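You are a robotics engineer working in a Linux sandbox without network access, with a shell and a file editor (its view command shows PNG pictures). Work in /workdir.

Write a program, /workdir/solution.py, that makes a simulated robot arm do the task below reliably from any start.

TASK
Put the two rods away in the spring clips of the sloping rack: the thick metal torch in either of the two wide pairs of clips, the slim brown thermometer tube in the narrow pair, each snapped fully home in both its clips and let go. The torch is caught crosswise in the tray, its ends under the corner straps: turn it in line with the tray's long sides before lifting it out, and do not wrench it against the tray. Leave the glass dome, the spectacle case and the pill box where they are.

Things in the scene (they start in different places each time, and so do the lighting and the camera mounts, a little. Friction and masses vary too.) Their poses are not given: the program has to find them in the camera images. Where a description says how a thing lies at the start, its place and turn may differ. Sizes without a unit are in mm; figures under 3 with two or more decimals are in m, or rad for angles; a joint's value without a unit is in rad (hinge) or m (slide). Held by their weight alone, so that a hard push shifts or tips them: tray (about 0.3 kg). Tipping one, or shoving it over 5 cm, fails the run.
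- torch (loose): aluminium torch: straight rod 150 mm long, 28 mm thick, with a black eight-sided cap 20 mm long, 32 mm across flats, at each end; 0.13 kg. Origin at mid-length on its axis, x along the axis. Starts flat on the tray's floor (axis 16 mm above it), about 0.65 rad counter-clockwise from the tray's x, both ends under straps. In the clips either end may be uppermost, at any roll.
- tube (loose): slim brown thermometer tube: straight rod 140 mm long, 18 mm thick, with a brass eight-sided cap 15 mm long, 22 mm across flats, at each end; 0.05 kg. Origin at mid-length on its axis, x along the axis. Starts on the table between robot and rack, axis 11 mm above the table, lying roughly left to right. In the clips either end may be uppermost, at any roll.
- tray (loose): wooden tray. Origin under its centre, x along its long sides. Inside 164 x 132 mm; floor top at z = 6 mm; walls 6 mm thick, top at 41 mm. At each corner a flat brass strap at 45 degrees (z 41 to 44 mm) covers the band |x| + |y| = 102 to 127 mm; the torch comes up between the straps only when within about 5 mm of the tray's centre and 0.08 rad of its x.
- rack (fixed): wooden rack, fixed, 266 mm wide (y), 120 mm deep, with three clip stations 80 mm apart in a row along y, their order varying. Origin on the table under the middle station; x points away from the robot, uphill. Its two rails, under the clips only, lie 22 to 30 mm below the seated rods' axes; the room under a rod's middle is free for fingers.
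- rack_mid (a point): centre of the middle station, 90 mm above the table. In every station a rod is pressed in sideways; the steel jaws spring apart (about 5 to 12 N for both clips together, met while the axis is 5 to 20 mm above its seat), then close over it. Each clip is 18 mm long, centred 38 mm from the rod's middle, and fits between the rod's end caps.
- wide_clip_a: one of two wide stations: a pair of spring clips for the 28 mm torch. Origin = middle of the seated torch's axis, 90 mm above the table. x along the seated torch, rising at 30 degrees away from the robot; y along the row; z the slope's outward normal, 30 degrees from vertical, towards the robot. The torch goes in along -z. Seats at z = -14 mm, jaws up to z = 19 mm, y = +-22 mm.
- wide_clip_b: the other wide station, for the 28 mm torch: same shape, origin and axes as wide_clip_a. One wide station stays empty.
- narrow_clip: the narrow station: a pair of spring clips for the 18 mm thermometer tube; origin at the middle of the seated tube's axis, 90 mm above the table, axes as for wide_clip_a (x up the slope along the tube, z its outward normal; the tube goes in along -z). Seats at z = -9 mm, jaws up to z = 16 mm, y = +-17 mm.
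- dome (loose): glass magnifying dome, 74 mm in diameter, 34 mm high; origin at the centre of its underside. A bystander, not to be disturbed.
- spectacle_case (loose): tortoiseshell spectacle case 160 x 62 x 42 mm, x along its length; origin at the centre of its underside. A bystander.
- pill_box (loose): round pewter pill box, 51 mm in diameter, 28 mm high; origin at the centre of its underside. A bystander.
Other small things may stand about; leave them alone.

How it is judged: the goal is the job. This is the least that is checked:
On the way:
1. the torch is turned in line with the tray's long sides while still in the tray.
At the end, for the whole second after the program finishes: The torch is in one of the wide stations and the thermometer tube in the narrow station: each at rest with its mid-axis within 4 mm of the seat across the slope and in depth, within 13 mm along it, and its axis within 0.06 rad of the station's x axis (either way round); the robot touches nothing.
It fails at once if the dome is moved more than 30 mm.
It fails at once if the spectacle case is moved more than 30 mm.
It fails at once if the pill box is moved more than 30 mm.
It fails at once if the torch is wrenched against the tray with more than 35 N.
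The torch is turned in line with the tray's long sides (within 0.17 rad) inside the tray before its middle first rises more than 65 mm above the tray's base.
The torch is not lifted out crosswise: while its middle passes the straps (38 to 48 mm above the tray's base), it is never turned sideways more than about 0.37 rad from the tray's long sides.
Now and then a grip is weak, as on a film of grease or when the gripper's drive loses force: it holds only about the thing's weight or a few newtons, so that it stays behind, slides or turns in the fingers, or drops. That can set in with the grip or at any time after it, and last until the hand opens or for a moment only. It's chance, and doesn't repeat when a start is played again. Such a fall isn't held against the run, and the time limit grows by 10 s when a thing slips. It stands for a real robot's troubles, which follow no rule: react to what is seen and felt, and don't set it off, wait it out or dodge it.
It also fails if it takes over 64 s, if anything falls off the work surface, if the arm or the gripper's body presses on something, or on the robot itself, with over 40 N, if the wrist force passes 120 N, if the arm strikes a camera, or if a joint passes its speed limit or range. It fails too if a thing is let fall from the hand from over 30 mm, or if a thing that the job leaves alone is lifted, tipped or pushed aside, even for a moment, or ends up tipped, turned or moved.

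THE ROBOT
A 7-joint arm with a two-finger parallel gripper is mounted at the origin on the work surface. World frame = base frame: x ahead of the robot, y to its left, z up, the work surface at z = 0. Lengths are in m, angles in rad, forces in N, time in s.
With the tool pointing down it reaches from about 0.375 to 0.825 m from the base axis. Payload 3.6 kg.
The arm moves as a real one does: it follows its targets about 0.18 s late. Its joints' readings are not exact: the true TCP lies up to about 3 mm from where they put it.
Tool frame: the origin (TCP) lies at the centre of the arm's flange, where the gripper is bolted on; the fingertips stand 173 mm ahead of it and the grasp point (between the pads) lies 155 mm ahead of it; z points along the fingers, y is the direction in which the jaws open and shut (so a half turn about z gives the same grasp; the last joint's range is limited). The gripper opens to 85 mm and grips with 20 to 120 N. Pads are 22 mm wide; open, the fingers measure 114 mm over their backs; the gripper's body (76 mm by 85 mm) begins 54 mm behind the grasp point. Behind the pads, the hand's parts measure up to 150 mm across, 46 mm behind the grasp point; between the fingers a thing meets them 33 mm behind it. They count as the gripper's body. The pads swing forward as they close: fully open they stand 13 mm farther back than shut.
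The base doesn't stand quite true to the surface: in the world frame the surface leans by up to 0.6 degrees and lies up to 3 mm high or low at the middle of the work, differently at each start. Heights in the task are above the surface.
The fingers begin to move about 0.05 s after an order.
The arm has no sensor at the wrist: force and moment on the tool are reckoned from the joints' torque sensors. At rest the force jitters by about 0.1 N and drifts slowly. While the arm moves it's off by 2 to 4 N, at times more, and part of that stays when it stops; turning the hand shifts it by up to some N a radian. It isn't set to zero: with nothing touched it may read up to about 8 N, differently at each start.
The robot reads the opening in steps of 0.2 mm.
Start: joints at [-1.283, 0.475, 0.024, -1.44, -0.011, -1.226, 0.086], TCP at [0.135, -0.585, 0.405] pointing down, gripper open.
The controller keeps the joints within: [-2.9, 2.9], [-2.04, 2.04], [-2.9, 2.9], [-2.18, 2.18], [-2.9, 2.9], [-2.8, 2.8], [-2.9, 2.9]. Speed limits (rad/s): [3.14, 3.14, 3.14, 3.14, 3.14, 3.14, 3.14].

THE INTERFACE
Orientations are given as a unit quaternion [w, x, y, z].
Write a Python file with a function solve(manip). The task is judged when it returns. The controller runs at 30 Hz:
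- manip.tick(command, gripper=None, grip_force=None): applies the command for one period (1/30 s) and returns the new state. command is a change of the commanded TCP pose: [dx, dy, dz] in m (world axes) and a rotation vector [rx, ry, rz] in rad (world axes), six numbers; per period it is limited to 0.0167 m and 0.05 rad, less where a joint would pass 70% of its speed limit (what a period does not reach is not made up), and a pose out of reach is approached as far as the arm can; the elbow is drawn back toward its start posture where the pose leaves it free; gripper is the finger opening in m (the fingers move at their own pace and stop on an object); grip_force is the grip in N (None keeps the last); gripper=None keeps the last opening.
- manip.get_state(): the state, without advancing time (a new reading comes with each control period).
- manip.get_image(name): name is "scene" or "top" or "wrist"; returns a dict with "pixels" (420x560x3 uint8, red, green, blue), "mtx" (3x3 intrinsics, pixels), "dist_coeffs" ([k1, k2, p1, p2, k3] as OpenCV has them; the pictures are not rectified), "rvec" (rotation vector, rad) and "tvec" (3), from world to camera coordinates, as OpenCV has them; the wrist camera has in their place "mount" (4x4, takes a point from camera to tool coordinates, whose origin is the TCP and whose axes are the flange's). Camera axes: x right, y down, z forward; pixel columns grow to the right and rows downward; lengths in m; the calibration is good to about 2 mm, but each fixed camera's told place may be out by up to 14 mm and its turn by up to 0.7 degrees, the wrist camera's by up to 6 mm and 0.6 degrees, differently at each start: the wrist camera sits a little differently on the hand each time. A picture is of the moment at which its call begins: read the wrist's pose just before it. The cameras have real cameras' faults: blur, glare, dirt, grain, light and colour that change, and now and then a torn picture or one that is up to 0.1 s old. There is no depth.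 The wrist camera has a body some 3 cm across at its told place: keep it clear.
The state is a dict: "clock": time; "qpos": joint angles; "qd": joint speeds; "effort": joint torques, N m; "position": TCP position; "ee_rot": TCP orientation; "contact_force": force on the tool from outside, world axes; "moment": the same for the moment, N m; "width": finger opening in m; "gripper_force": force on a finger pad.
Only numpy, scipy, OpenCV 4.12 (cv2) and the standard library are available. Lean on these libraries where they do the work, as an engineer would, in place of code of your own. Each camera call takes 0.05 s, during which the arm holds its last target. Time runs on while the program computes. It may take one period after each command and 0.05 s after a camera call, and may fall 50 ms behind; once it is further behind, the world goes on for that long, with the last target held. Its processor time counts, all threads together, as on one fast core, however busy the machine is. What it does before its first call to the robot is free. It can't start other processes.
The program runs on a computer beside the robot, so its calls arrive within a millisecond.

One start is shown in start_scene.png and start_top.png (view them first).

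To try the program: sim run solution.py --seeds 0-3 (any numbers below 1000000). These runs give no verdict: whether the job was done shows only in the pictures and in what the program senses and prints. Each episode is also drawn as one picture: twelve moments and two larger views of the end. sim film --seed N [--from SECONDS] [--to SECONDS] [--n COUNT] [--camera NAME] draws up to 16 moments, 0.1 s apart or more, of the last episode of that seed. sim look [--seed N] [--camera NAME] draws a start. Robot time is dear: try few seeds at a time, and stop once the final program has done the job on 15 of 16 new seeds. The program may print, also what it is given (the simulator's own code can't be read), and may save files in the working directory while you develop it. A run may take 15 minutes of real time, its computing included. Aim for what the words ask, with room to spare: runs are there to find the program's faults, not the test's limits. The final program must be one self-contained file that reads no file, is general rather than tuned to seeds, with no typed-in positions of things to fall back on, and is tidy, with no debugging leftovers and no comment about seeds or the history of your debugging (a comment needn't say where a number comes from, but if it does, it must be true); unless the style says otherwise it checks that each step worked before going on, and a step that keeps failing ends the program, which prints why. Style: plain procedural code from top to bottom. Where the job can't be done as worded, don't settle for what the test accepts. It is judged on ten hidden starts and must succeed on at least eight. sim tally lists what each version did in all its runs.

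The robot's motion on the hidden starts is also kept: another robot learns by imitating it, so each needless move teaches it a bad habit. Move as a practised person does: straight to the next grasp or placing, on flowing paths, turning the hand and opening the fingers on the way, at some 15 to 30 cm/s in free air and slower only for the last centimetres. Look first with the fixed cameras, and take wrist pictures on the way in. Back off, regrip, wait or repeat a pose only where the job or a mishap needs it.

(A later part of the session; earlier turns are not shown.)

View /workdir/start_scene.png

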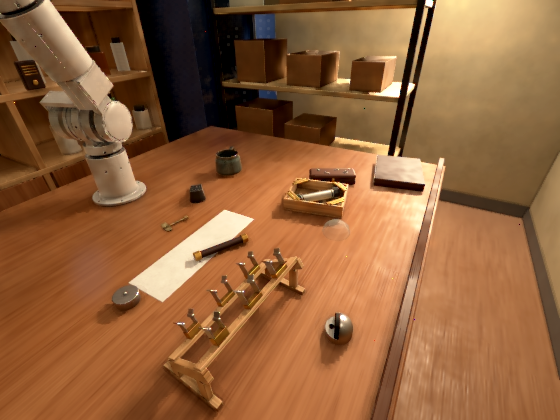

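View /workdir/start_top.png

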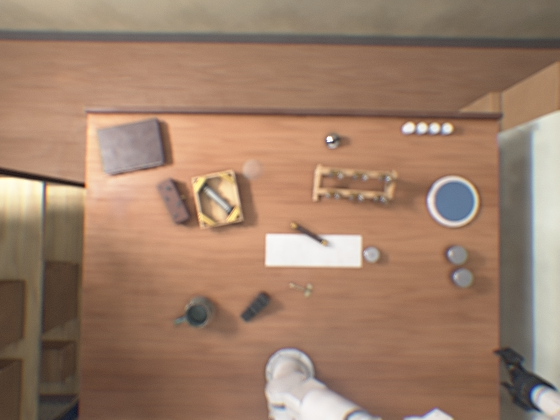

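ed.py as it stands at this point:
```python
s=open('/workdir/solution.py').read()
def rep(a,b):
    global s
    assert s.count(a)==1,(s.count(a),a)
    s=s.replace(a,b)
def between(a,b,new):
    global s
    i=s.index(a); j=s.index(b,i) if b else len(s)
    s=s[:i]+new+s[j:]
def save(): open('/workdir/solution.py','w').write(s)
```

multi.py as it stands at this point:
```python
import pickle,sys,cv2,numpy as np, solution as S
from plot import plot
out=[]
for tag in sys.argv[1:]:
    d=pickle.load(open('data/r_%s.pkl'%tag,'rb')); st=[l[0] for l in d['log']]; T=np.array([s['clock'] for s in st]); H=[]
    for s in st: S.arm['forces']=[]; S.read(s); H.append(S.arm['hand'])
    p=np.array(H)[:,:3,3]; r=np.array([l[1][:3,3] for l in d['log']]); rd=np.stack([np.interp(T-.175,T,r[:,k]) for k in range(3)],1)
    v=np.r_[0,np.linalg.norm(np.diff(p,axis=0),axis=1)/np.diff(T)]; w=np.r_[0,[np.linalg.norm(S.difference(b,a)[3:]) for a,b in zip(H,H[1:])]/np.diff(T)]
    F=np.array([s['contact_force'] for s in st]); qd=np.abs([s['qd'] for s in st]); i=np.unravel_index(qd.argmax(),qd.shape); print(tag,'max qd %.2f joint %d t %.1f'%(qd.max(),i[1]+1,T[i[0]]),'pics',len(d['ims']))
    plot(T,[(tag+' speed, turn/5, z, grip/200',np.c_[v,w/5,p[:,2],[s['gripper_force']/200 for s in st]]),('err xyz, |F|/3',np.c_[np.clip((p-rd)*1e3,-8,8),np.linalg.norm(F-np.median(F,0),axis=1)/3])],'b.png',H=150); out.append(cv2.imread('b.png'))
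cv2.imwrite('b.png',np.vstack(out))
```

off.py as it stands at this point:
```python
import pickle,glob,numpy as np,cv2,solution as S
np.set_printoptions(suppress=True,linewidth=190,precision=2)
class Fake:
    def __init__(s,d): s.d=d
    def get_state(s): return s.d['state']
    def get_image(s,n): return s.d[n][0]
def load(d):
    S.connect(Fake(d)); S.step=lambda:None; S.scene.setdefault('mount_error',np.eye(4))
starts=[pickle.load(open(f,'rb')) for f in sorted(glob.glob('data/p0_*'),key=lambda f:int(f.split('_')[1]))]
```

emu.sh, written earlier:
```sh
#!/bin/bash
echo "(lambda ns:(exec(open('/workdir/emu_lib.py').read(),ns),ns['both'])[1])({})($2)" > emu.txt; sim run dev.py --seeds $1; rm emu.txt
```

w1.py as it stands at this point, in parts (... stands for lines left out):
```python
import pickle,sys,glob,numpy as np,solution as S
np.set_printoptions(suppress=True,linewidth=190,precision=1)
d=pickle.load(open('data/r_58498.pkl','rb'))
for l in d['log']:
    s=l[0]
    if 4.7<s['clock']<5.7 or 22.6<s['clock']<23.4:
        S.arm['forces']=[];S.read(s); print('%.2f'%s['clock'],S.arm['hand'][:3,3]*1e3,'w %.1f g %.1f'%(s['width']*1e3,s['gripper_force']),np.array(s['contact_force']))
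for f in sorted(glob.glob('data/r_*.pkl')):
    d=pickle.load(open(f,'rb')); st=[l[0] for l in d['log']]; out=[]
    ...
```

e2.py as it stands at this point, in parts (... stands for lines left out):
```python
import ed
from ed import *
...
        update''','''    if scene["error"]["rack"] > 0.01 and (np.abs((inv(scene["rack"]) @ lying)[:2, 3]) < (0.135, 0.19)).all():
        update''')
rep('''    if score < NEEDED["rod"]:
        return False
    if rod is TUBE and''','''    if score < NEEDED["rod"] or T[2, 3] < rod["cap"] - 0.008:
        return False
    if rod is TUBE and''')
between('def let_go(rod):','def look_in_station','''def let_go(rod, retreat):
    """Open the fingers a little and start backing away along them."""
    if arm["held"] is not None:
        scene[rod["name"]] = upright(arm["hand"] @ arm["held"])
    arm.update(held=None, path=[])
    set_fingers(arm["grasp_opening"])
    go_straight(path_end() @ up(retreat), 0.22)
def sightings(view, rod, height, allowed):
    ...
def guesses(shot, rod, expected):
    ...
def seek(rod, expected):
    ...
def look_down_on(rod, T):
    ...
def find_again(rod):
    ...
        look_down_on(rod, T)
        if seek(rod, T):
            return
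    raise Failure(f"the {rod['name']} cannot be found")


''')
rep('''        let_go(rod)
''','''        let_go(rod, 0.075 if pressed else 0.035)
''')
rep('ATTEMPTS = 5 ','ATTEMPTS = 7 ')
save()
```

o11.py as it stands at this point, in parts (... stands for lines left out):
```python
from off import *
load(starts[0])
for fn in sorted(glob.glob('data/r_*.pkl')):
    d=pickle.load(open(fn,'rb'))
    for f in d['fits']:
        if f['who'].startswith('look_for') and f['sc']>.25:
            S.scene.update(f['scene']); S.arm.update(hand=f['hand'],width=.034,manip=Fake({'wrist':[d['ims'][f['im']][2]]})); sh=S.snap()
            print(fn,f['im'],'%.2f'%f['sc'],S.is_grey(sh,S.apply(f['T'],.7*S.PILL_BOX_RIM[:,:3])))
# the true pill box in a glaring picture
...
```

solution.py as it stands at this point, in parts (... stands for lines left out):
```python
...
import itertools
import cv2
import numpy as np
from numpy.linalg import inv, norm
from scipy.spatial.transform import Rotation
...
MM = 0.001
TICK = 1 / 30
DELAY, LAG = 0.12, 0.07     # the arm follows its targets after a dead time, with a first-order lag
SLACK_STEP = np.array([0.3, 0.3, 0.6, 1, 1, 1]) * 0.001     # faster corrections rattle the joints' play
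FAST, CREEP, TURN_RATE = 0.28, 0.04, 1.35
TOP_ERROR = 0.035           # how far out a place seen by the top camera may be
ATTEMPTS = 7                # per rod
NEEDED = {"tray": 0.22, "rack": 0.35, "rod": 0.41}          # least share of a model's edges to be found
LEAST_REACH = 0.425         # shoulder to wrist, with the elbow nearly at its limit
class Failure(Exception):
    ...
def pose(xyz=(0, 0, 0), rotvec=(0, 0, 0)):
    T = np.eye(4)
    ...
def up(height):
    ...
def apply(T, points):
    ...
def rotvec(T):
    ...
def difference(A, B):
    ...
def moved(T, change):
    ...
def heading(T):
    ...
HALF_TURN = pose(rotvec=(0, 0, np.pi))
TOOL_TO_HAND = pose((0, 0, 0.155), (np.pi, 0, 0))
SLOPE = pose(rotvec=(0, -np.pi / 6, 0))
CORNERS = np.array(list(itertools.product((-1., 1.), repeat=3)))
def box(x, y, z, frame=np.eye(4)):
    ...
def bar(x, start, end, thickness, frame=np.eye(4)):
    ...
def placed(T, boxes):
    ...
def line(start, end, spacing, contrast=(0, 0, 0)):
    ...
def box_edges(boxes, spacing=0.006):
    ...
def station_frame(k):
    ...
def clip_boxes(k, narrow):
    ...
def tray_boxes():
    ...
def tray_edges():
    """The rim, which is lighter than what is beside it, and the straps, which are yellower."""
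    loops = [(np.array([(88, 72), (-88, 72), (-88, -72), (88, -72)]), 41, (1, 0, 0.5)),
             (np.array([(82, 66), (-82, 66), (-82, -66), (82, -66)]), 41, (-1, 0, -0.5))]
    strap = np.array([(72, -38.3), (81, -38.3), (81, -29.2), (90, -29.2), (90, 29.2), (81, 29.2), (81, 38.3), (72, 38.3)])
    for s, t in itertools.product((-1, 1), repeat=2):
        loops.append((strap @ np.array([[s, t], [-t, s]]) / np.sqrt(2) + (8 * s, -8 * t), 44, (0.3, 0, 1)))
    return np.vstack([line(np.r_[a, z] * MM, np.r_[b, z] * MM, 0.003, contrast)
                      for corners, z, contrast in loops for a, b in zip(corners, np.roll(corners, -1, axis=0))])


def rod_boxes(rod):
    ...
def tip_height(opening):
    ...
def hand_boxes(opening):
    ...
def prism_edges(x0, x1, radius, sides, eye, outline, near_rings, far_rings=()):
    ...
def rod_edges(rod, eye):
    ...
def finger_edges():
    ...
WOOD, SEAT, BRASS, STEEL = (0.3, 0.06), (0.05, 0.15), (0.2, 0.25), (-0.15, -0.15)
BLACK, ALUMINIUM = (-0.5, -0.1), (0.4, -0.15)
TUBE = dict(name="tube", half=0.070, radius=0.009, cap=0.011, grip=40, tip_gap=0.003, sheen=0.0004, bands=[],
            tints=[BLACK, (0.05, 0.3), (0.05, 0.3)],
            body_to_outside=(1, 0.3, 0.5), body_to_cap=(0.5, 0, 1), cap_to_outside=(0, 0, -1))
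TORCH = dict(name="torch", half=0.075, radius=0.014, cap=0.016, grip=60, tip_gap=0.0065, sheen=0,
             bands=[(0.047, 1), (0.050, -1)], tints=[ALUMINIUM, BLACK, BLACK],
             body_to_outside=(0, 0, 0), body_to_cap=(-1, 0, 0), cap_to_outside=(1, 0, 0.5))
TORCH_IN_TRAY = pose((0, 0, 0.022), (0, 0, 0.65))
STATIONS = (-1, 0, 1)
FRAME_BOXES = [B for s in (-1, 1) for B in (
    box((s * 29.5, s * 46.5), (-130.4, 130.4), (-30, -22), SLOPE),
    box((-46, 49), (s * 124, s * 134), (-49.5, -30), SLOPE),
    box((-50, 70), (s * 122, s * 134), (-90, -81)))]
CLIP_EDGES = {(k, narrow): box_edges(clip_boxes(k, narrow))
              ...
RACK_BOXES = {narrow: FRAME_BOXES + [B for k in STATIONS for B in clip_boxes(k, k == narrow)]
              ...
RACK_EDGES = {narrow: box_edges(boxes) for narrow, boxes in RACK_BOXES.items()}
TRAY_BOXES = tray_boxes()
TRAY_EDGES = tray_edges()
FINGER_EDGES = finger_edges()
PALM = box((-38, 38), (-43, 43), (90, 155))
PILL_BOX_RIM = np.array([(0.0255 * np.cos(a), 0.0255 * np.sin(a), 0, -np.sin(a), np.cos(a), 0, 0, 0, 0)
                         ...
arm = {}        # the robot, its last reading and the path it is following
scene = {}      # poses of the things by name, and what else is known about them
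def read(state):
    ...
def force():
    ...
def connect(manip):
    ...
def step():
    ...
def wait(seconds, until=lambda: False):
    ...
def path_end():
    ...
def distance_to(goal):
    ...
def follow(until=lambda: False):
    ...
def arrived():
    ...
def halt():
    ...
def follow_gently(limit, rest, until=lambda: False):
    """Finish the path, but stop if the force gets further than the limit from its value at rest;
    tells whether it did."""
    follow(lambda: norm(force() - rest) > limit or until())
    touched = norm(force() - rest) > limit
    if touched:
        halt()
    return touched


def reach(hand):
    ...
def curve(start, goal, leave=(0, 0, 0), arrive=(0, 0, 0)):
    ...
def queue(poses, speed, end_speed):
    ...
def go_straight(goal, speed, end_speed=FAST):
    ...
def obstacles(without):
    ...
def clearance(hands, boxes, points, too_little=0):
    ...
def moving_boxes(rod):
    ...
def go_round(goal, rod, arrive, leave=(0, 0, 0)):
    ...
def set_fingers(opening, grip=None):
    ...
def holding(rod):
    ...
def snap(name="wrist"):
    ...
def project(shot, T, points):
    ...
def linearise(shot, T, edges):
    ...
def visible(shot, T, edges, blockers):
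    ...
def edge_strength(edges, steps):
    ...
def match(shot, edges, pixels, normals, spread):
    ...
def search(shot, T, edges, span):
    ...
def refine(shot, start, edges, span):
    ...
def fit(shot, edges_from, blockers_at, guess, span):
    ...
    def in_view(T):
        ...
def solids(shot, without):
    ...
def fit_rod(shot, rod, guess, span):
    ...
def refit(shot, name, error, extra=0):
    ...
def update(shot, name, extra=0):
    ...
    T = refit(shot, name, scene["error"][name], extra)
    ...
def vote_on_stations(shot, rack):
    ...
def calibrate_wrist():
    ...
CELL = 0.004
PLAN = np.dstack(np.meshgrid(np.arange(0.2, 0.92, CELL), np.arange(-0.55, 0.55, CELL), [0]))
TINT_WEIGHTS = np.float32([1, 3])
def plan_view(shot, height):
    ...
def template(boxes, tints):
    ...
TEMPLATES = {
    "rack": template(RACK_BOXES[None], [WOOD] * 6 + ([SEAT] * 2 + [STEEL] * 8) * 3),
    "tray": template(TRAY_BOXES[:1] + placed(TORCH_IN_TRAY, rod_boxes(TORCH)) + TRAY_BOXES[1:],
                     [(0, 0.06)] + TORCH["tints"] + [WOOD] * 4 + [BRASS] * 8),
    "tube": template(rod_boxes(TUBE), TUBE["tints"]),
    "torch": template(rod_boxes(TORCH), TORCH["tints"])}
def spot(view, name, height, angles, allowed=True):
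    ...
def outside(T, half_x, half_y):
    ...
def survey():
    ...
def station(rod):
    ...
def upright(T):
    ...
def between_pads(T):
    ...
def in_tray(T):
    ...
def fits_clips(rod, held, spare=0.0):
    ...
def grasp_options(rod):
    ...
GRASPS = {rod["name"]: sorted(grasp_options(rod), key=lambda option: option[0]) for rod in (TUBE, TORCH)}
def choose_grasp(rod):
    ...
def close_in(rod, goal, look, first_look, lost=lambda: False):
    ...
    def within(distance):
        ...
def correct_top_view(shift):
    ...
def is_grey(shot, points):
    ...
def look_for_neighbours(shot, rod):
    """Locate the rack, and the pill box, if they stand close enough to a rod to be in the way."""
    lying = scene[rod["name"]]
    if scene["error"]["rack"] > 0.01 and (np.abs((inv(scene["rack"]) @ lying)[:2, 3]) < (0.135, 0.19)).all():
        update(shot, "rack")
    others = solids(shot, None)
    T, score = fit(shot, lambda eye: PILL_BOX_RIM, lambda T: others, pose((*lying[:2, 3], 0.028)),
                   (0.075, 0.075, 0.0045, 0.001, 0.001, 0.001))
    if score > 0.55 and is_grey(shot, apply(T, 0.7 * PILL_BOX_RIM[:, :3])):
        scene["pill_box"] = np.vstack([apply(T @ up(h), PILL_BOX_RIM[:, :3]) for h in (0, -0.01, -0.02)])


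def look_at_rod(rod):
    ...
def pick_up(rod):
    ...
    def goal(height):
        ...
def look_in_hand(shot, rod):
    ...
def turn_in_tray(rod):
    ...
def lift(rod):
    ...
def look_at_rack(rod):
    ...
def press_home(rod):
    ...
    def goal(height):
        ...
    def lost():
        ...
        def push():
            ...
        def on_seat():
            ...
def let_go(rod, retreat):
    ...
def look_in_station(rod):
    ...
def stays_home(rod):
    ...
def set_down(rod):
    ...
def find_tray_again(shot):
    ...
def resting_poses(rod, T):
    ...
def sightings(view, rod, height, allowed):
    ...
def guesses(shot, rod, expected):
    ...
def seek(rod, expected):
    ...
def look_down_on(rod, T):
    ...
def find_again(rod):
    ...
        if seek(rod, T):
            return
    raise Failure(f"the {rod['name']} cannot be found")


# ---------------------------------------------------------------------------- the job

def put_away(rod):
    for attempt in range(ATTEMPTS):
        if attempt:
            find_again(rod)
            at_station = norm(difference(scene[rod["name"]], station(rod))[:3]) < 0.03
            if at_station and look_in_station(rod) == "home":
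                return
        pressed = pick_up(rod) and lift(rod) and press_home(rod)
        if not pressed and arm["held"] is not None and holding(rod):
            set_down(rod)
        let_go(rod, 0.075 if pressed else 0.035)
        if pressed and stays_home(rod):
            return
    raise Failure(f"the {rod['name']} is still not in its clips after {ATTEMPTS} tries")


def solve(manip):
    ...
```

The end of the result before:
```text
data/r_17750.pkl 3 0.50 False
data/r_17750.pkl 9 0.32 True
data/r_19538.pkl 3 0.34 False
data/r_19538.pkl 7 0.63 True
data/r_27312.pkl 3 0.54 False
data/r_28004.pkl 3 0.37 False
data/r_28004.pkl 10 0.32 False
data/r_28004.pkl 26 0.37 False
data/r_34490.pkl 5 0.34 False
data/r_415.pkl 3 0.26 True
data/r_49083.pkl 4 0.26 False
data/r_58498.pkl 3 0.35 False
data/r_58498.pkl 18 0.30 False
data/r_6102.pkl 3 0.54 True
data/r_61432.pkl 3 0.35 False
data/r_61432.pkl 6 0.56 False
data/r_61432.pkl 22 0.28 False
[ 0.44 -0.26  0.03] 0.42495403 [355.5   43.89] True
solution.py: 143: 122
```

```bash
cd /workdir && cat > e7.py <<'E'
from ed import *
rep('if score > 0.55 and is_grey','if score > 0.6 and is_grey')
rep('''    strap = np.array([(72, -38.3), (81, -38.3), (81, -29.2), (90, -29.2), (90, 29.2), (81, 29.2), (81, 38.3), (72, 38.3)])
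''','''    strap = np.array([(72, -38.3), (81, -38.3), (81, -29.2), (90, -29.2),
                      (90, 29.2), (81, 29.2), (81, 38.3), (72, 38.3)])
''')
rep('''    """Finish the path, but stop if the force gets further than the limit from its value at rest;
    tells whether it did."""''','''    """Follow the path, but halt if the force gets further than the limit from its value at rest;
    tells whether it did."""''')
rep('''def put_away(rod):
''','''def put_away(rod):
    """Pick the rod up and press it home; after a mishap, find it again and start afresh."""
''')
save()
E
python e7.py; python - <<'E'
import ast,re
src=open('/workdir/solution.py').read(); t=ast.parse(src)
names=[n.name for n in t.body if isinstance(n,ast.FunctionDef)]+[x.id for n in t.body if isinstance(n,ast.Assign) for tg in n.targets for x in ast.walk(tg) if isinstance(x,ast.Name)]
print([n for n in names if len(re.findall(r'\b%s\b'%n,src))<2]); print(re.findall(r'(?i).*(?:seed|debug|todo).*',src))
E
sed -n '/^def press_home/,$p' solution.py
```

```text
[]
[]
def press_home(rod):
    """Carry the rod to its station, looking on the way in, and press it into the clips. It goes
    in a little downhill, the way it will slide until its cap rests against the upper clip."""
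    def goal(height):
        return station(rod) @ pose((-0.002, 0, height)) @ inv(arm["held"])

    def lost():
        return not (holding(rod) and fits_clips(rod, arm["held"]))

    if lost():
        return False
    known = scene["error"]["rack"] <= 0.01 and rod is TORCH
    go_round(goal(0.045 if known else 0.08), rod, (0.07 if known else 0.04) * station(rod)[:3, 2], (0, 0, 0.05))
    if not close_in(rod, goal, lambda: look_at_rack(rod), 0.09 if known else 0.14, lost) or lost():
        print(f"the {rod['name']} slipped on the way" if lost() else f"the {rod['name']} or the rack is not seen")
        return False
    go_straight(goal(0.032), 0.1)
    for _ in range(3):
        rest = force()

        def push():
            return (force() - rest) @ station(rod)[:3, 2]

        def on_seat():
            return push() > 11 and distance_to(goal(-0.005)) < 0.011

        go_straight(goal(0.005), 0.06, 0.03)
        go_straight(goal(-0.005), 0.018)
        follow(lambda: on_seat() or not holding(rod) or norm(force() - rest) > 30)
        halt()
        if not holding(rod):
            print(f"the {rod['name']} dropped at the clips")
            return False
        if on_seat():
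            return True
        print(f"the {rod['name']} did not come down on its seat: gripping it afresh")
        set_fingers(2 * rod["radius"] + 0.008)
        set_fingers(0, rod["grip"])
        lying = holding(rod) and look_in_station(rod)
        if lying != "perched":
            return lying == "home"
        arm["held"] = between_pads(inv(arm["hand"]) @ scene[rod["name"]])
        go_straight(goal(0.022), 0.06)
    return False


def let_go(rod, retreat):
    """Open the fingers a little and start backing away along them."""
    if arm["held"] is not None:
        scene[rod["name"]] = upright(arm["hand"] @ arm["held"])
    arm.update(held=None, path=[])
    set_fingers(arm["grasp_opening"])
    go_straight(path_end() @ up(retreat), 0.22)


def look_in_station(rod):
    """Tell the ways a rod can lie in its station apart: snapped "home", or "perched" with an end,
    or both, on top of the jaws. None if it is not seen there."""
    for _ in range(3):
        shot = snap()
        fits = [fit_rod(shot, rod, station(rod) @ pose((-0.006, 0, z), (0, pitch, 0)),
                        (0.0075, 0.002, 0.0006 + z / 10, 0.001, 0.006 + z, 0.01))
                for z, pitch in ((0, 0), (0.018, 0), (0.009, 0.23), (0.009, -0.23))]
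        best = int(np.argmax([score for _, score in fits]))
        T, score = fits[best]
        if score > NEEDED["rod"]:
            scene[rod["name"]], scene["error"][rod["name"]] = T, 0.012
            return "home" if best == 0 and abs((inv(station(rod)) @ T)[0, 3]) < 0.013 else "perched"
    return None


def stays_home(rod):
    """Check, while backing away, that the rod has stayed in its clips."""
    follow(lambda: distance_to(path_end()) < 0.045)
    for _ in range(2):
        if look_in_station(rod) == "home":
            return True
        follow()
    print(f"the {rod['name']} is not home")
    return False


# ---------------------------------------------------------------------------- after a mishap

def set_down(rod):
    """Lay a badly held rod on a bare place nearby, along the rack's front, to be taken afresh."""
    rod_now = arm["hand"] @ arm["held"]
    if in_tray(rod_now) or norm(rod_now[:3, 3] - station(rod)[:3, 3]) < 0.03:
        return
    points, boxes = obstacles(without=rod), moving_boxes(rod)
    clutter = np.square(scene["first_view"]).max(axis=2)
    across = np.copysign(np.pi / 2, heading(inv(scene["rack"]) @ rod_now))
    places = [scene["rack"] @ pose((x, y, rod["cap"] - 0.09), (0, 0, across + turn)) for x, y, turn in
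              itertools.product((-0.105, -0.12, -0.14, -0.17), np.arange(-0.24, 0.25, 0.03), (0, 0.2, -0.2))]
    least, best = np.inf, None
    for place in sorted(places, key=lambda place: distance_to(place @ inv(arm["held"]))):
        hand = place @ inv(arm["held"])
        cost = 0.3 * distance_to(hand)
        if cost < least and reach(hand) > LEAST_REACH and clearance([hand, up(0.04) @ hand], boxes, points) > 0.015:
            cost += clutter[~outside(moved(place, -scene["top_shift"]), 0.09, 0.04)].mean()
            if cost < least:
                least, best = cost, hand
    if best is None:
        raise Failure(f"there is no room to lay the {rod['name']} down")
    if arm["hand"][2, 3] > 0.08:
        arm["path"] = []
    go_round(up(0.035) @ best, rod, (0, 0, 0.02))
    follow(lambda: distance_to(path_end()) < 0.06 or not holding(rod))
    go_straight(best, 0.08, 0.02)
    follow_gently(8, force(), lambda: not holding(rod))


def find_tray_again(shot):
    """The tray may have been shoved or turned in a mishap."""
    before, scene["error"]["tray"] = scene["tray"], 0.025
    for turn in (0, -0.28, 0.28, -0.56, 0.56):
        scene["tray"] = before @ pose(rotvec=(0, 0, turn))
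        if update(shot, "tray", extra=0.12):
            return
    scene["tray"] = before


def resting_poses(rod, T):
    """Ways in which a rod above or below T, and with its heading, may have come to rest."""
    level = pose((*T[:2, 3], 0), (0, 0, heading(T)))
    poses = [up(rod["cap"]) @ level]
    if (np.abs((inv(scene["tray"]) @ level)[:2, 3]) < (0.15, 0.14)).all():
        poses += [level @ pose((0, 0, rod["cap"] + z), (0, pitch, 0))
                  for z, pitch in ((0.006, 0), (0.044, 0), (0.025, 0.28), (0.025, -0.28))]
    on_rack = inv(scene["rack"]) @ level
    if (np.abs(on_rack[:2, 3]) < (0.12, 0.19)).all():
        rails = max(0.04, 0.065 + rod["radius"] + 0.577 * on_rack[0, 3])
        slope = -np.arctan(0.577 * on_rack[0, 0])
        poses += [level @ pose((0, 0, rails + z), (0, slope * share, 0))
                  for z, share in ((0.03, 1), (0.01, 1), (0.05, 1), (0, 1.5), (0, 0))]
    return poses


def sightings(view, rod, height, allowed):
    """The three level poses, away from the other rod, at which a plan view looks most like this one."""
    allowed = allowed & outside(scene["torch" if rod is TUBE else "tube"], 0.05, 0.02)
    for _ in range(3):
        T, _ = spot(view, rod["name"], height, np.arange(0, np.pi, 0.11), allowed)
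        allowed &= outside(T, 0.03, 0.015)
        yield T


def guesses(shot, rod, expected):
    """Poses to try: where the rod is expected, then wherever the wrist picture shows its like."""
    yield resting_poses(rod, expected)[1 if in_tray(pose((*expected[:2, 3], 0))) else 0]
    cells = np.c_[(PLAN + (0, 0, 0.04)).reshape(-1, 3), np.arange(PLAN[..., 0].size)]
    cells = cells[norm(cells[:, :2] - shot["hand"][:2, 3], axis=1) < 0.2]
    shows = np.zeros(PLAN.shape[:2], bool)
    shows.flat[visible(shot, np.eye(4), cells, shot["blockers"])[:, 3].astype(int)] = True
    for T in sightings(plan_view(shot, 0.04) * shows[..., None], rod, 0.04, shows):
        ray = (shot["eye"] - T[:3, 3]) / (shot["eye"][2] - 0.04)
        for resting in resting_poses(rod, T):
            yield pose(ray * (1, 1, 0) * (resting[2, 3] - 0.04)) @ resting


def seek(rod, expected):
    """Look for the rod below the hand; tells whether it was found. Lying flat is likelier than
    being propped up on something, and leaves less to be fitted."""
    shot, fits = snap(), []
    if norm(expected[:2, 3] - scene["tray"][:2, 3]) < 0.12:
        find_tray_again(shot)
    for guess in guesses(shot, rod, expected):
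        flat = guess[2, 3] < rod["cap"] + 0.01
        rise, pitch = (0.002, 0.004) if flat else (0.01, 0.14)
        T, score = fit_rod(shot, rod, guess, (0.015, 0.01, rise, 0.001, pitch, 0.11))
        T, score = fit_rod(shot, rod, upright(T), (0.01, 0.003, rise / 2, 0.001, pitch / 2, 0.035))
        if flat or T[2, 3] - rod["half"] * abs(T[2, 0]) > 0.004:
            fits.append((score + 0.06 * flat, T))
        if fits[-1][0] > NEEDED["rod"] + 0.2:
            break
    score, T = max(fits, key=lambda f: f[0])
    if score < NEEDED["rod"] + 0.08:
        return False
    scene[rod["name"]], scene["error"][rod["name"]] = upright(T), 0.012
    return True


def look_down_on(rod, T):
    """Bring the open hand over a place, high enough to see a rod round about it."""
    turn = heading(T) + np.pi * round((heading(path_end()) - heading(T)) / np.pi)
    if abs(turn - np.arctan2(T[1, 3], T[0, 3])) > 2.4:
        turn -= np.sign(turn) * np.pi
    height = max(resting[2, 3] for resting in resting_poses(rod, T)) + 0.11
    go_round(pose((*T[:2, 3], height), (0, 0, turn)), rod, (0, 0, 0))
    follow(lambda: arm["hand"][2, 3] > height - 0.05)
    arm["opening"] = 0.07
    follow()


def find_again(rod):
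    """Find a rod that got away: first just below the hand, else with the top camera."""
    expected = scene[rod["name"]]
    look_down_on(rod, expected)
    if seek(rod, expected):
        return
    bearing = np.arctan2(expected[1, 3], expected[0, 3]) - 0.8
    go_round(pose((0.5 * np.cos(bearing), 0.5 * np.sin(bearing), 0.25), (0, 0, bearing)), rod, (0, 0, 0))
    follow()
    changes = plan_view(snap("top"), 0.011) - scene["first_view"]
    for T in sightings(changes, rod, 0.011, norm(PLAN[..., :2] - expected[:2, 3], axis=2) < 0.3):
        T = moved(T, scene["top_shift"])
        look_down_on(rod, T)
        if seek(rod, T):
            return
    raise Failure(f"the {rod['name']} cannot be found")


# ---------------------------------------------------------------------------- the job

def put_away(rod):
    """Pick the rod up and press it home; after a mishap, find it again and start afresh."""
    for attempt in range(ATTEMPTS):
        if attempt:
            find_again(rod)
            at_station = norm(difference(scene[rod["name"]], station(rod))[:3]) < 0.03
            if at_station and look_in_station(rod) == "home":
                return
        pressed = pick_up(rod) and lift(rod) and press_home(rod)
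        if not pressed and arm["held"] is not None and holding(rod):
            set_down(rod)
        let_go(rod, 0.075 if pressed else 0.035)
        if pressed and stays_home(rod):
            return
    raise Failure(f"the {rod['name']} is still not in its clips after {ATTEMPTS} tries")


def solve(manip):
    connect(manip)
    try:
        survey()
        for rod in (TUBE, TORCH):
            put_away(rod)
            print(f"the {rod['name']} is home")
        follow()
    except Failure as why:
        print("Stopped:", why)
```

```bash
cd /workdir && ./emu.sh 25 "('press','torch',.03)" | tee out.txt; T=$(grep -o 'log [0-9]*' out.txt | cut -d' ' -f2); OMP_NUM_THREADS=1 python show.py $T | cut -c1-120 | awk '$2=="EV" || $5>0.4'; python multi.py $T; cp $(grep -o '/workdir/pics/.*png' out.txt) v.png
```

View /workdir/v.png

View /workdir/b.png

```text
seed 25: ran (22.58 s, 0.28 s of it while the program computed)
  peaks (forces smoothed over 0.04 s; joint_speed as a share of its limit): {'wrist_N': 26.21, 'joint_speed': 0.55}
  printed:
    the tube is home
    the torch did not come down on its seat: gripping it afresh
    the torch is home
    log 58498 clock 21.3 votes {-1: -0.74, 0: 0.41, 1: -0.51}
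seed 25 drawn, picture: /workdir/pics/film_41_25.png
1 run
0.00 refit:rack             im1 sc 0.64  delta [ 4.1 -1.6 -5.3] [-3.   1.7  7.3]  at [560.1 -63.6  84.7]
0.30    EV pick_up tube
0.30    EV choose_grasp tube
0.30    EV choose_grasp -> True
0.30 calibrate_wrist:       im2 sc 0.86  delta [-2.8  4.4  0.6] [ 0.1 -0.1  0.5]  at [ 138.5 -580.   248.7]
2.81 fit_rod:tube           im3 sc 0.56  delta [ 2.4 14.7 -0.1] [  0.    0.3 -47.7]  at [482.  -16.8  10.9]
2.89 refit:rack             im3 sc 0.55  delta [-6.9  1.4  3. ] [-0.5  1.5 42. ]  at [563.1 -55.4  93. ]
2.96    EV choose_grasp tube
2.96    EV choose_grasp -> True
5.45 fit_rod:tube           im4 sc 0.70  delta [-0.   5.3  4.1] [-0.   1.2 10.4]  at [477.3 -19.3  15. ]
5.53 fit_rod:tube           im5 sc 0.62  delta [-0.2  0.1 -0. ] [-0.   1.  -1.5]  at [477.3 -19.4  14.9]
6.68    EV pick_up -> True
6.68    EV lift tube
6.68    EV lift -> True
6.68    EV press_home tube
8.62 fit_rod:tube           im6 sc 0.50  delta [0.1 0.4 0. ] [-0.  -0.3  3.8]  at [494.4 -51.3 157. ]
8.70 refit:rack             im6 sc 0.50  delta [-0.7 -0.3 -0.2] [  7.7  -2.5 -27.2]  at [562.4 -55.7  92.8]
9.07 fit_rod:tube           im7 sc 0.55  delta [-0.3  0.1  0. ] [-0.  -0.2 -0.4]  at [518.3 -51.4 158.6]
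9.15 refit:rack             im7 sc 0.60  delta [-0.3 -0.6  0.3] [ 0.  -1.3  7.8]  at [562.1 -56.3  93.1]
10.38    EV press_home -> True
10.38    EV let_go tube
10.58    EV let_go -> None
10.58    EV stays_home tube
11.02 fit_rod:tube           im8 sc 0.49  delta [-2.2 -0.7 -0.1] [ 0.  -1.1 -2.9]  at [555.1 -57.1  88.9]
11.13 fit_rod:tube           im8 sc 0.45  delta [-4.6 -0.1  0.1] [ 0.  -1.4 -3.2]  at [548.  -56.8  96.7]
11.20    EV stays_home -> True
11.20    EV pick_up torch
11.20    EV choose_grasp torch
11.20    EV choose_grasp -> True
12.43 refit:tray             im9 sc 0.43  delta [-4.2 -0.4  4.5] [ 2.2 -0.9 -4.2]  at [393.8 215.1   4.5]
12.52 fit_rod:torch          im9 sc 0.59  delta [-2.7  0.9  0. ] [-0.  -0.  13.6]  at [391.  214.3  26.5]
12.92 refit:tray             im10 sc 0.59  delta [-1.2 -0.1 -2. ] [0.9 7.1 1. ]  at [392.6 215.1   2.5]
13.00 fit_rod:torch          im10 sc 0.75  delta [ 0.2 -0.9  0. ] [-0.   0.2  3.7]  at [390.7 213.7  24.5]
14.17    EV pick_up -> True
14.17    EV lift torch
15.23 fit_rod:torch          im11 sc 0.71  delta [-0.2  0.1  0. ] [ 0.  -0.1  0.2]  at [392.6 215.1  26.8]
15.32 refit:tray             im11 sc 0.49  delta [ 1.5 -1.1 -0.1] [-1.  -1.6 -4. ]  at [394.  213.8   2.4]
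15.35    EV lift -> True
15.35    EV press_home torch
16.82 fit_rod:torch          im12 sc 0.73  delta [-0.2  0.2  0.1] [ 0.  -0.1 -2.4]  at [506.2  42.2 153.2]
17.40    EV EMU press
18.73 fit_rod:torch          im13 sc 0.43  delta [-1.6 -0.   0.1] [-0.  -0.  -5.9]  at [553.9  23.5  92.3]
18.82 fit_rod:torch          im13 sc 0.44  delta [ 5.3  0.4 -1. ] [ 0.  -1.1 -2.8]  at [551.4  23.7 110.4]
18.85 fit_rod:torch          im13 sc 0.50  delta [-3.9 -1.1  0.2] [-0.  -3.9 -2.3]  at [547.1  22.2  99.9]
19.95    EV press_home -> True
19.95    EV let_go torch
20.18    EV let_go -> None
20.18    EV stays_home torch
20.62 fit_rod:torch          im14 sc 0.54  delta [-4.9  0.1 -0.2] [0.  0.8 0.3]  at [551.2  23.5  90.5]
20.73 fit_rod:torch          im14 sc 0.59  delta [-6.6 -1.7 -0.3] [ 0.  -0.1 -3.4]  at [544.7  21.6  98.6]
21.10 fit_rod:torch          im15 sc 0.74  delta [-4.5 -1.8 -1.2] [ 0.  -5.8  0.3]  at [552.1  21.7  89.8]
21.22 fit_rod:torch          im15 sc 0.48  delta [-6.  -1.6 -1.2] [ 0.  -4.2 -1.3]  at [545.5  21.7  98. ]
21.25 fit_rod:torch          im15 sc 0.48  delta [-6.3 -1.1 -2.2] [-0.   0.2 12.5]  at [547.8  22.2  95. ]
21.28    EV stays_home -> True
58498 max qd 1.73 joint 7 t 5.4 pics 16
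```

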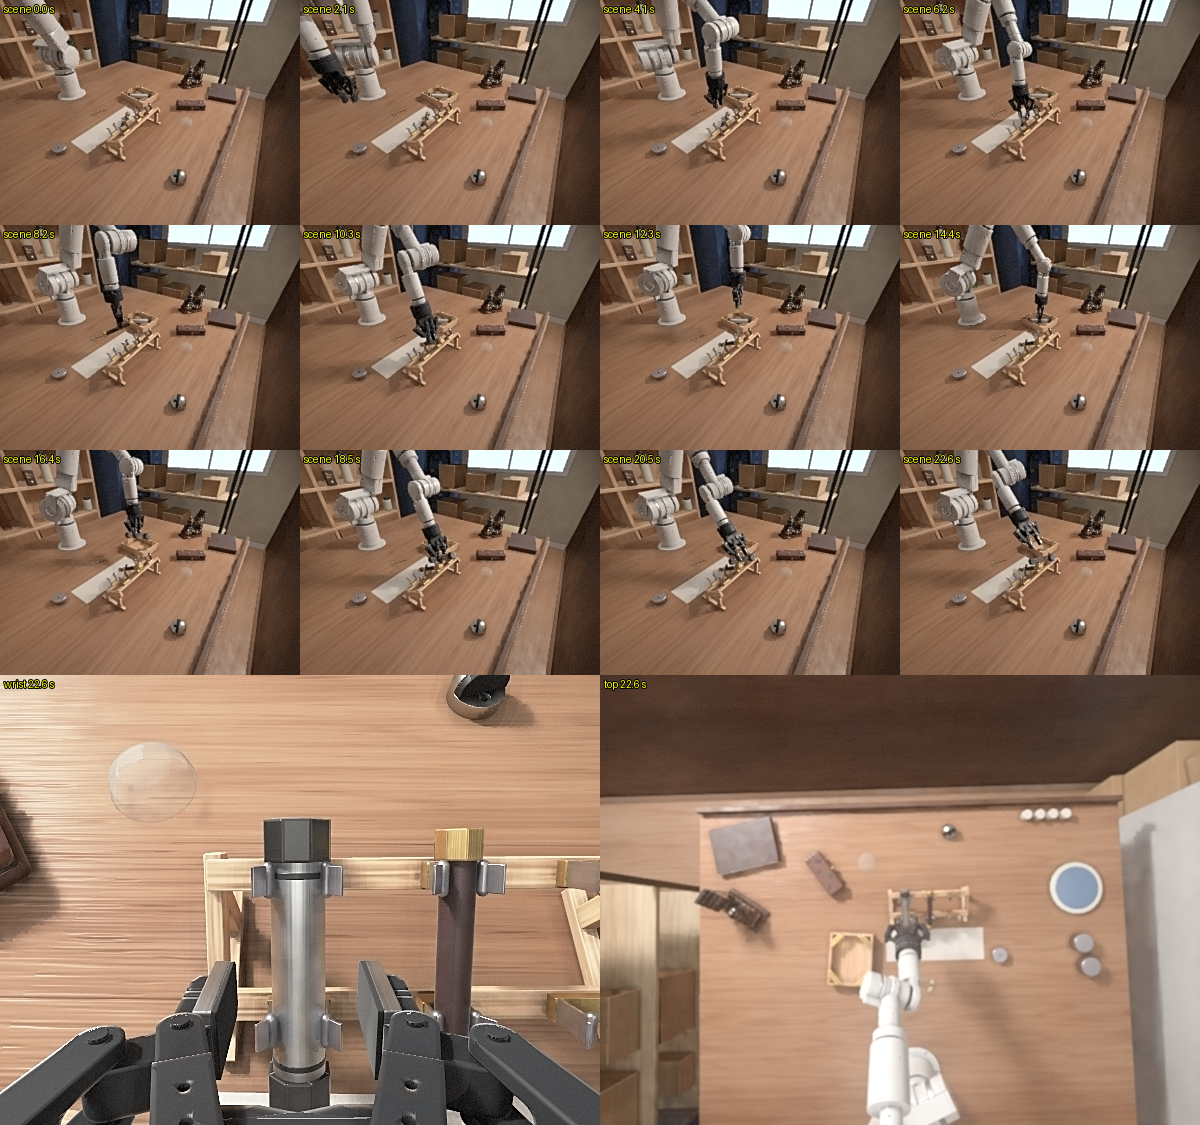

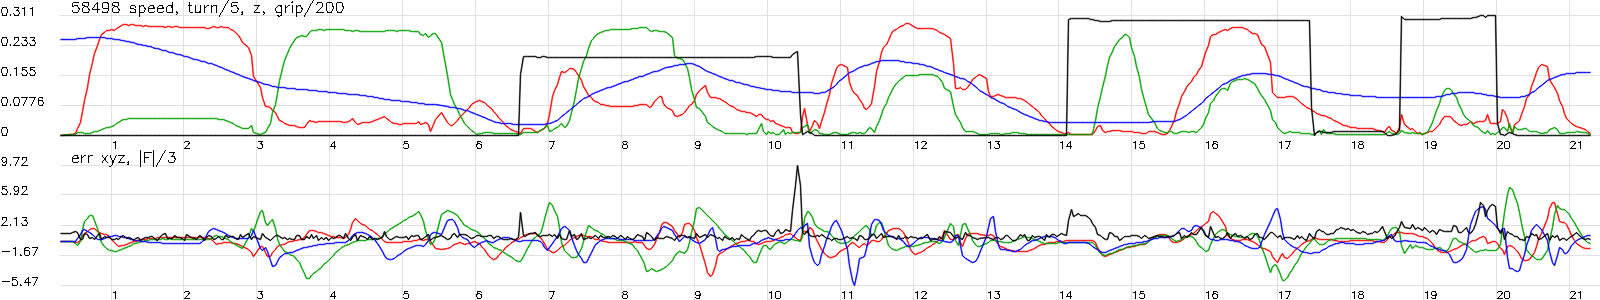

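```bash
cd /workdir && cat > z2.py <<'E'
import pickle,cv2,numpy as np,solution as S
d=pickle.load(open('data/r_58498.pkl','rb')); t=[]
for k in(13,14):
  for f in [f for f in d['fits'] if f['im']==k]:
    im=d['ims'][k][2]; sh=dict(im,view=f['view']); a=im['pixels'][:,:,::-1].copy(); a=cv2.resize(a,None,fx=2,fy=2)
    for u in S.project(sh,f['T'],S.visible(sh,f['T'],f['E'],f['bl'])[:,:3]): cv2.circle(a,tuple((u*2).astype(int).tolist()),1,(0,0,255),-1)
    a=a[150:,380:780].copy(); cv2.putText(a,'%.2f'%f['sc'],(3,26),0,1,(0,255,0),2); t.append(a)
cv2.imwrite('v.png',np.vstack([np.hstack(t[:4]),np.hstack(t[4:])]))
for l in d['log']:
    s=l[0]
    if 17.3<s['clock']<20.1 and int(s['clock']*30)%3==0:
        S.arm['forces']=[];S.read(s); st=d['scene']['rack']@S.station_frame(1); h=np.linalg.inv(st)@S.arm['hand']; print('%.2f'%s['clock'],(h[:3,3]*1e3).round(1),'%.2f'%h[2,0],(st[:3,:3].T@s['contact_force']).round(1),(st[:3,:3].T@s['moment']).round(2)[1],round(s['width']*1e3,1))
E
python z2.py
```

View /workdir/v.png

```text
17.33 [-2.5 -1.5 39.2] -0.10 [-1.1  0.1 -0.5] 0.33 26.0
17.40 [-2.  -0.6 34.4] -0.10 [ 0.4 -1.5 -0.4] 0.52 26.0
17.43 [-1.9 -0.2 32.2] -0.10 [-0.6  0.4 -2.3] 0.42 26.0
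17.50 [-1.4  0.4 28.1] -0.10 [-0.2 -2.3  0.8] 0.21 28.8
17.53 [-1.6  0.  26.3] -0.10 [-0.5 -5.3  0.4] 0.51 29.0
17.60 [-1.6 -0.4 22.8] -0.10 [-0.3 -4.8  2. ] 0.56 29.0
17.63 [-1.5 -0.3 21.2] -0.10 [-1.6 -4.5  2. ] 0.39 29.0
17.70 [-1.3  0.1 18.1] -0.10 [-0.6 -4.1  0.5] 0.52 29.0
17.73 [-1.2  0.2 16.8] -0.10 [ 0.8 -3.1  2.4] 0.68 29.0
17.80 [-1.3  0.4 14.3] -0.10 [ 0.6 -5.8  1.4] 0.7 29.0
17.83 [-1.3  0.4 13.3] -0.10 [ 0.2 -6.1  1.4] 0.65 29.0
17.90 [-1.3  0.4 11.5] -0.10 [-0.9 -5.2  3.3] 0.51 29.0
17.93 [-1.3  0.4 10.7] -0.10 [-0.4 -5.1  2.8] 0.62 29.0
18.00 [-1.2  0.4  9.3] -0.10 [ 0.2 -4.6  2.8] 0.75 29.0
18.03 [-1.2  0.4  8.7] -0.10 [ 0.2 -5.4  2.4] 0.73 29.0
18.10 [-1.2  0.4  7.4] -0.10 [ 0.2 -4.7  1.7] 0.77 29.0
18.13 [-1.2  0.4  6.9] -0.10 [ 0.1 -4.6  1.2] 0.75 29.0
18.20 [-1.2  0.4  5.7] -0.10 [ 0.4 -5.  -0.7] 0.85 29.0
18.23 [-1.2  0.3  5.2] -0.10 [-0.3 -4.4  0.1] 0.75 29.0
18.30 [-1.2  0.3  4.1] -0.10 [-0.5 -4.8 -0.5] 0.77 29.0
18.33 [-1.2  0.3  3.6] -0.10 [-0.8 -5.   1.3] 0.68 29.0
18.40 [-1.2  0.2  2.8] -0.10 [-1.9 -5.4  0.8] 0.56 29.0
18.43 [-1.2  0.2  2.5] -0.10 [-3.1 -6.   1.3] 0.42 29.0
18.50 [-0.7  0.8  2.2] -0.10 [ 0.3 -2.4  1. ] 0.33 34.7
18.53 [-0.2  1.3  2.2] -0.10 [ 1.  -2.8  1.2] 0.29 36.0
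18.60 [-0.2  2.   2.2] -0.10 [-0.  -3.6  0.2] 0.29 36.0
18.63 [-0.2  2.1  2.2] -0.10 [ 0.3 -4.9 -0.5] 0.32 34.5
18.70 [-0.2 -0.3  2.2] -0.10 [ 1.3 -4.9 -6.9] 0.38 26.3
18.73 [-0.2 -1.2  2.4] -0.10 [-1.3 -4.1 -4.6] 0.51 26.3
18.82 [-0.3 -0.1  2.3] -0.10 [ 0.5 -5.5 -3.1] 0.25 26.3
18.92 [-0.5 -0.4  2.3] -0.10 [ 2.1 -6.  -2.6] 0.17 26.3
19.02 [-0.8 -0.7  2.4] -0.10 [ 2.  -5.1 -3.6] 0.17 26.3
19.12 [-1.6 -0.7  2.6] -0.09 [ 1.2 -5.2 -2.3] 0.25 26.3
19.22 [-1.4 -0.5  4.5] -0.06 [-1.  -5.7 -1.5] 0.62 26.3
19.32 [ 1.1 -1.1  8. ] -0.00 [-0.3 -5.2 -1. ] 0.76 26.3
19.42 [ 4.   0.4 11. ] 0.05 [-3.4 -6.6  1.4] 0.5 26.3
19.52 [ 6.5 -0.  11.5] 0.09 [-1.6 -4.5 -0.9] 0.65 26.3
19.62 [ 8.9 -0.6 10.2] 0.12 [-1.9 -4.4  0.1] 0.68 26.3
19.72 [10.8 -1.3  8. ] 0.13 [-1.4 -4.1  5.8] 0.77 26.3
19.82 [11.5 -1.   4.6] 0.13 [-0.1 -2.5 13.6] 0.69 26.3
19.92 [ 9.9 -1.1  1. ] 0.13 [-0.  -5.2 13.3] 0.98 26.3
20.02 [ 9.3 -1.  -1.8] 0.13 [ 0.5 -7.   0.1] 0.22 27.8
```

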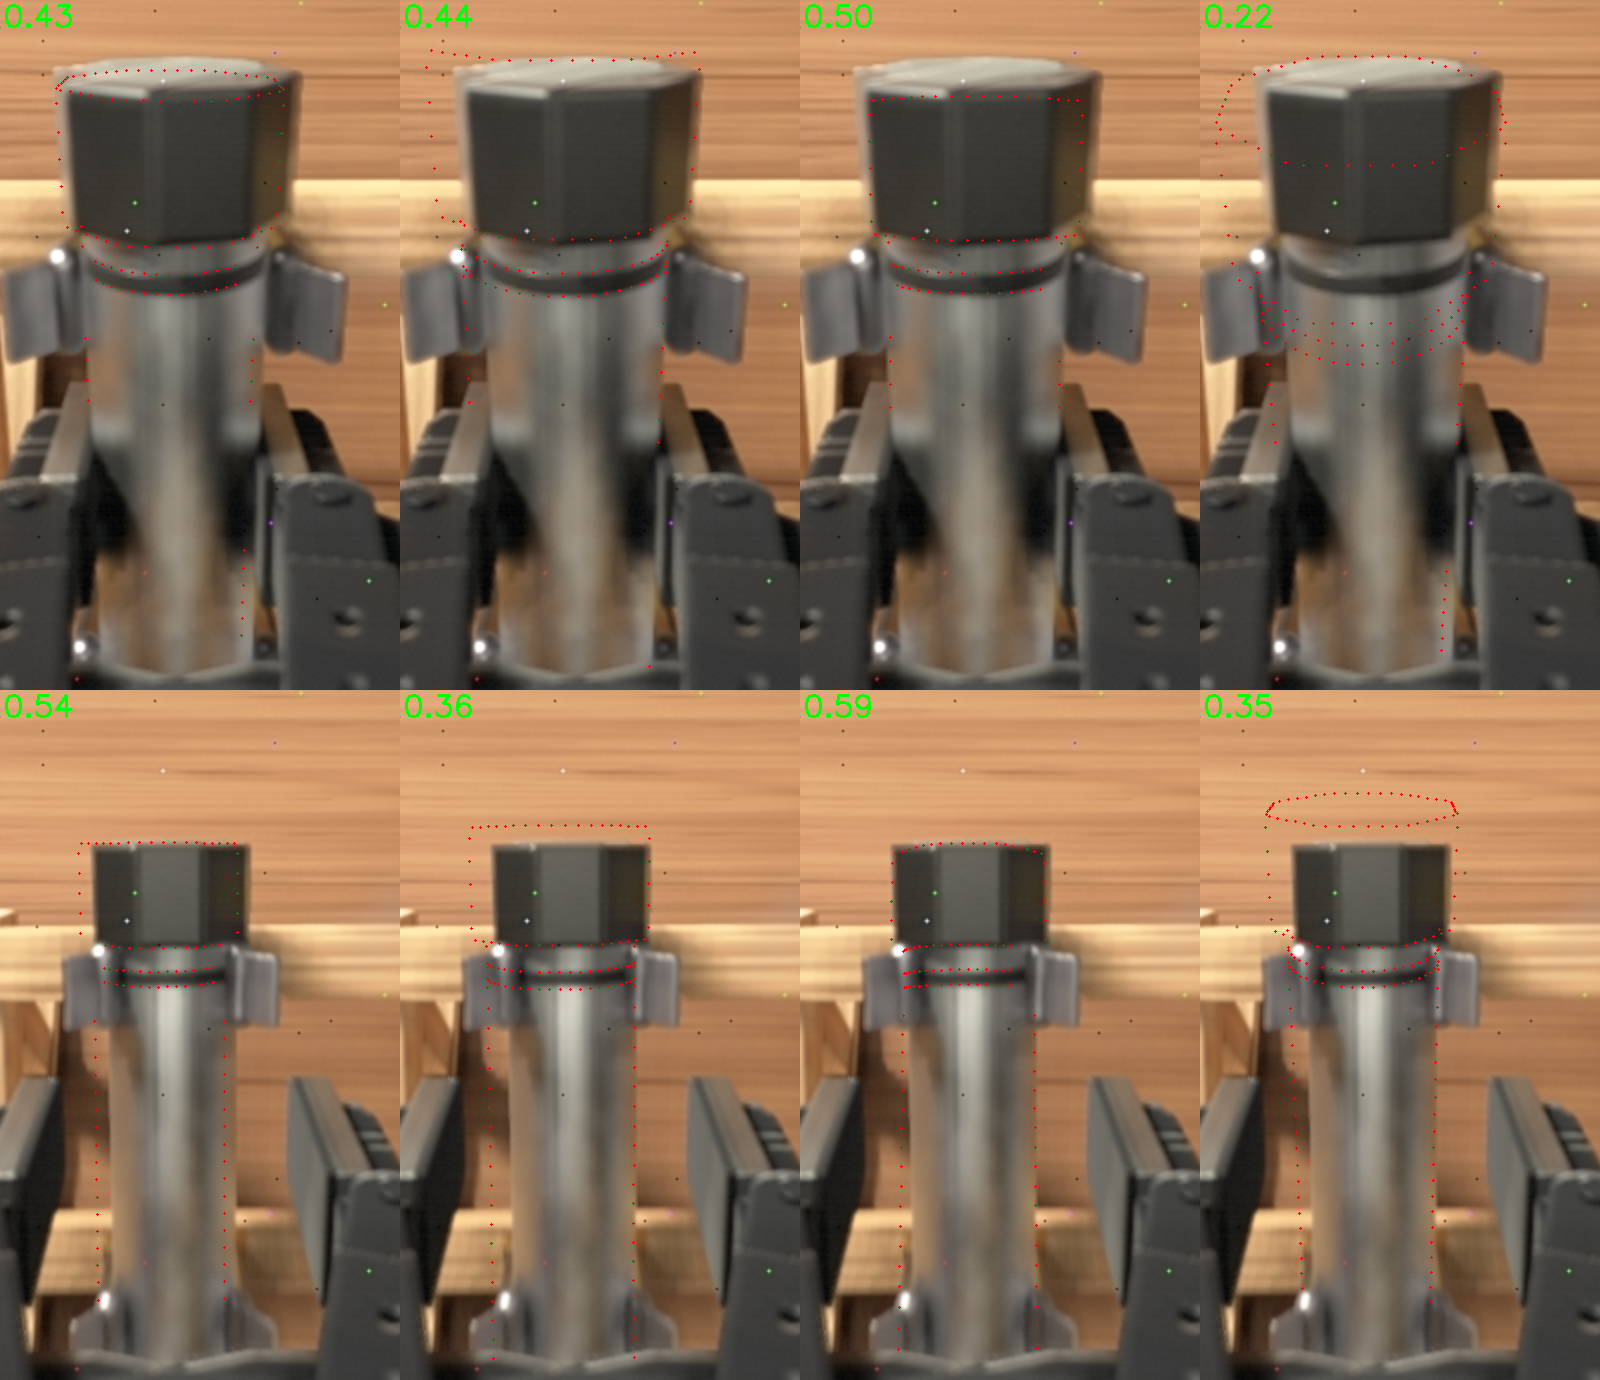

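```bash
cd /workdir && cat > e8.py <<'E'
from ed import *
rep('''def press_home(rod):''','''def feel_seat(rod, goal, rest, push, window):
    """Press slowly on towards the goal; tells whether the seat pushed back within the window before it."""
    def on_seat():
        return (force() - rest) @ station(rod)[:3, 2] > push and distance_to(goal) < window

    go_straight(goal, 0.018)
    follow(lambda: on_seat() or not holding(rod) or norm(force() - rest) > 30)
    halt()
    return holding(rod) and on_seat()


def press_home(rod):''')
between('''    for _ in range(3):
        rest = force()
''','def look_in_station','''    go_straight(goal(0.005), 0.06, 0.03)
    rest = force()
    if feel_seat(rod, goal(-0.005), rest, push=11, window=0.011):
        return True
    if not holding(rod):
        print(f"the {rod['name']} dropped at the clips")
        return False
    if norm(force() - rest) > 25:
        print(f"the {rod['name']} is blocked above its seat")
        go_straight(goal(0.05), 0.1)
        follow()
        return False
    print(f"the {rod['name']} slid up the pads: gripping it afresh")
    set_fingers(2 * rod["radius"] + 0.008)
    set_fingers(0, rod["grip"])
    return feel_seat(rod, goal(-0.027), rest, push=17, window=0.035)


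def let_go(rod):
    """Open the fingers a little and start backing away along them."""
    retreat = 0.075 if holding(rod) else 0.035
    if arm["held"] is not None:
        scene[rod["name"]] = upright(arm["hand"] @ arm["held"])
    arm.update(held=None, path=[])
    set_fingers(arm["grasp_opening"])
    go_straight(path_end() @ up(retreat), 0.22)


''')
rep('let_go(rod, 0.075 if pressed else 0.035)','let_go(rod)')
rep('''station(rod)[:3, 3]) < 0.03:
        return
''','''station(rod)[:3, 3]) < 0.035:
        return
''')
rep('(0.0075, 0.002, 0.0006 + z / 10','(0.0075, 0.0025, 0.0006 + z / 10')
save()
E
python e8.py
cat > o12.py <<'E'
from off import *
load(starts[0]); f0=S.fit_rod
for fn in sorted(glob.glob('data/r_*.pkl')):
    d=pickle.load(open(fn,'rb')); out=[]
    for k in sorted({f['im'] for f in d['fits']}):
        F=[f for f in d['fits'] if f['im']==k]
        if len(F)!=4 or not all(f['who'].startswith('fit_rod') and f['span'][0]==.0075 for f in F): continue
        f=F[0]; rod=S.TUBE if 'tube' in f['who'] else S.TORCH; S.scene.update(f['scene']); t=d['ims'][k][1]; st=min((l[0] for l in d['log']),key=lambda s:abs(s['clock']-t))
        S.arm.update(hand=f['hand'],width=st['width'],manip=Fake({'wrist':[d['ims'][k][2]]})); sc=[]
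        def g(*a): r=f0(*a); sc.append(r[1]); return r
        S.fit_rod=g; r=S.look_in_station(rod); print(fn[7:-4],k,rod['name'],np.array([f['sc'] for f in F]),np.array(sc[:4]),r)
E
OMP_NUM_THREADS=1 python o12.py
```

```text
14856 10 tube [0.59 0.3  0.27 0.42] [0.59 0.32 0.27 0.43] home
14856 15 torch [0.66 0.42 0.59 0.3 ] [0.66 0.42 0.59 0.3 ] home
15617 7 tube [0.44 0.28 0.35 0.29] [0.44 0.28 0.35 0.29] home
15617 15 torch [0.63 0.32 0.56 0.29] [0.57 0.32 0.56 0.29] home
17750 15 tube [0.67 0.38 0.47 0.39] [0.67 0.39 0.47 0.39] home
17750 24 torch [0.61 0.43 0.61 0.35] [0.61 0.43 0.61 0.35] home
18711 8 tube [0.61 0.38 0.42 0.42] [0.61 0.38 0.41 0.42] home
18711 13 torch [0 0 0 0] [0 0 0 0] None
18711 18 torch [0.7  0.36 0.53 0.4 ] [0.7  0.36 0.53 0.4 ] home
19538 11 tube [0.55 0.3  0.32 0.33] [0.55 0.3  0.32 0.33] home
19538 17 torch [0.66 0.37 0.55 0.38] [0.66 0.37 0.55 0.38] home
27312 8 tube [0.71 0.47 0.55 0.41] [0.71 0.51 0.55 0.41] home
27312 14 torch [0.66 0.38 0.54 0.36] [0.66 0.39 0.54 0.36] home
28004 15 tube [0.55 0.32 0.32 0.37] [0.55 0.32 0.32 0.37] home
28004 29 torch [0.64 0.42 0.62 0.35] [0.64 0.42 0.62 0.35] home
34490 11 tube [0.13 0.15 0.14 0.16] [0.18 0.15 0.14 0.16] None
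34490 13 tube [0.37 0.49 0.34 0.37] [0.39 0.51 0.35 0.41] perched
34490 19 tube [0.63 0.42 0.54 0.41] [0.63 0.42 0.54 0.41] home
34490 30 torch [0.7  0.41 0.62 0.36] [0.7  0.42 0.62 0.36] home
415 7 tube [0.56 0.36 0.4  0.43] [0.56 0.36 0.4  0.42] home
415 13 torch [0.55 0.37 0.51 0.35] [0.55 0.37 0.51 0.35] home
49083 8 tube [0.6  0.32 0.42 0.39] [0.6  0.32 0.42 0.39] home
49083 14 torch [0.41 0.29 0.36 0.28] [0.53 0.3  0.48 0.29] home
58498 8 tube [0.49 0.29 0.45 0.4 ] [0.49 0.29 0.45 0.4 ] home
58498 13 torch [0.43 0.44 0.5  0.22] [0.36 0.44 0.5  0.22] perched
58498 14 torch [0.54 0.36 0.59 0.35] [0.7  0.37 0.55 0.35] home
58498 15 torch [0.74 0.4  0.48 0.48] [0.71 0.39 0.44 0.46] home
6102 8 tube [0.57 0.41 0.44 0.33] [0.56 0.42 0.44 0.33] home
6102 13 torch [0.68 0.41 0.58 0.33] [0.68 0.41 0.58 0.33] home
61432 10 tube [0.54 0.25 0.4  0.37] [0.54 0.25 0.4  0.37] home
61432 15 torch [0.22 0.22 0.27 0.19] [0.22 0.22 0.27 0.19] None
61432 16 torch [0.22 0.24 0.23 0.19] [0.22 0.24 0.23 0.19] None
61432 17 torch [0.22 0.25 0.25 0.21] [0.22 0.25 0.25 0.21] None
61432 18 torch [0.23 0.26 0.26 0.21] [0.23 0.26 0.26 0.21] None
61432 19 torch [0.23 0.25 0.26 0.22] [0.23 0.25 0.26 0.22] None
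61432 20 torch [0.23 0.24 0.25 0.21] [0.23 0.24 0.25 0.21] None
61432 25 torch [0.6  0.31 0.51 0.3 ] [0.6  0.31 0.51 0.3 ] home
```

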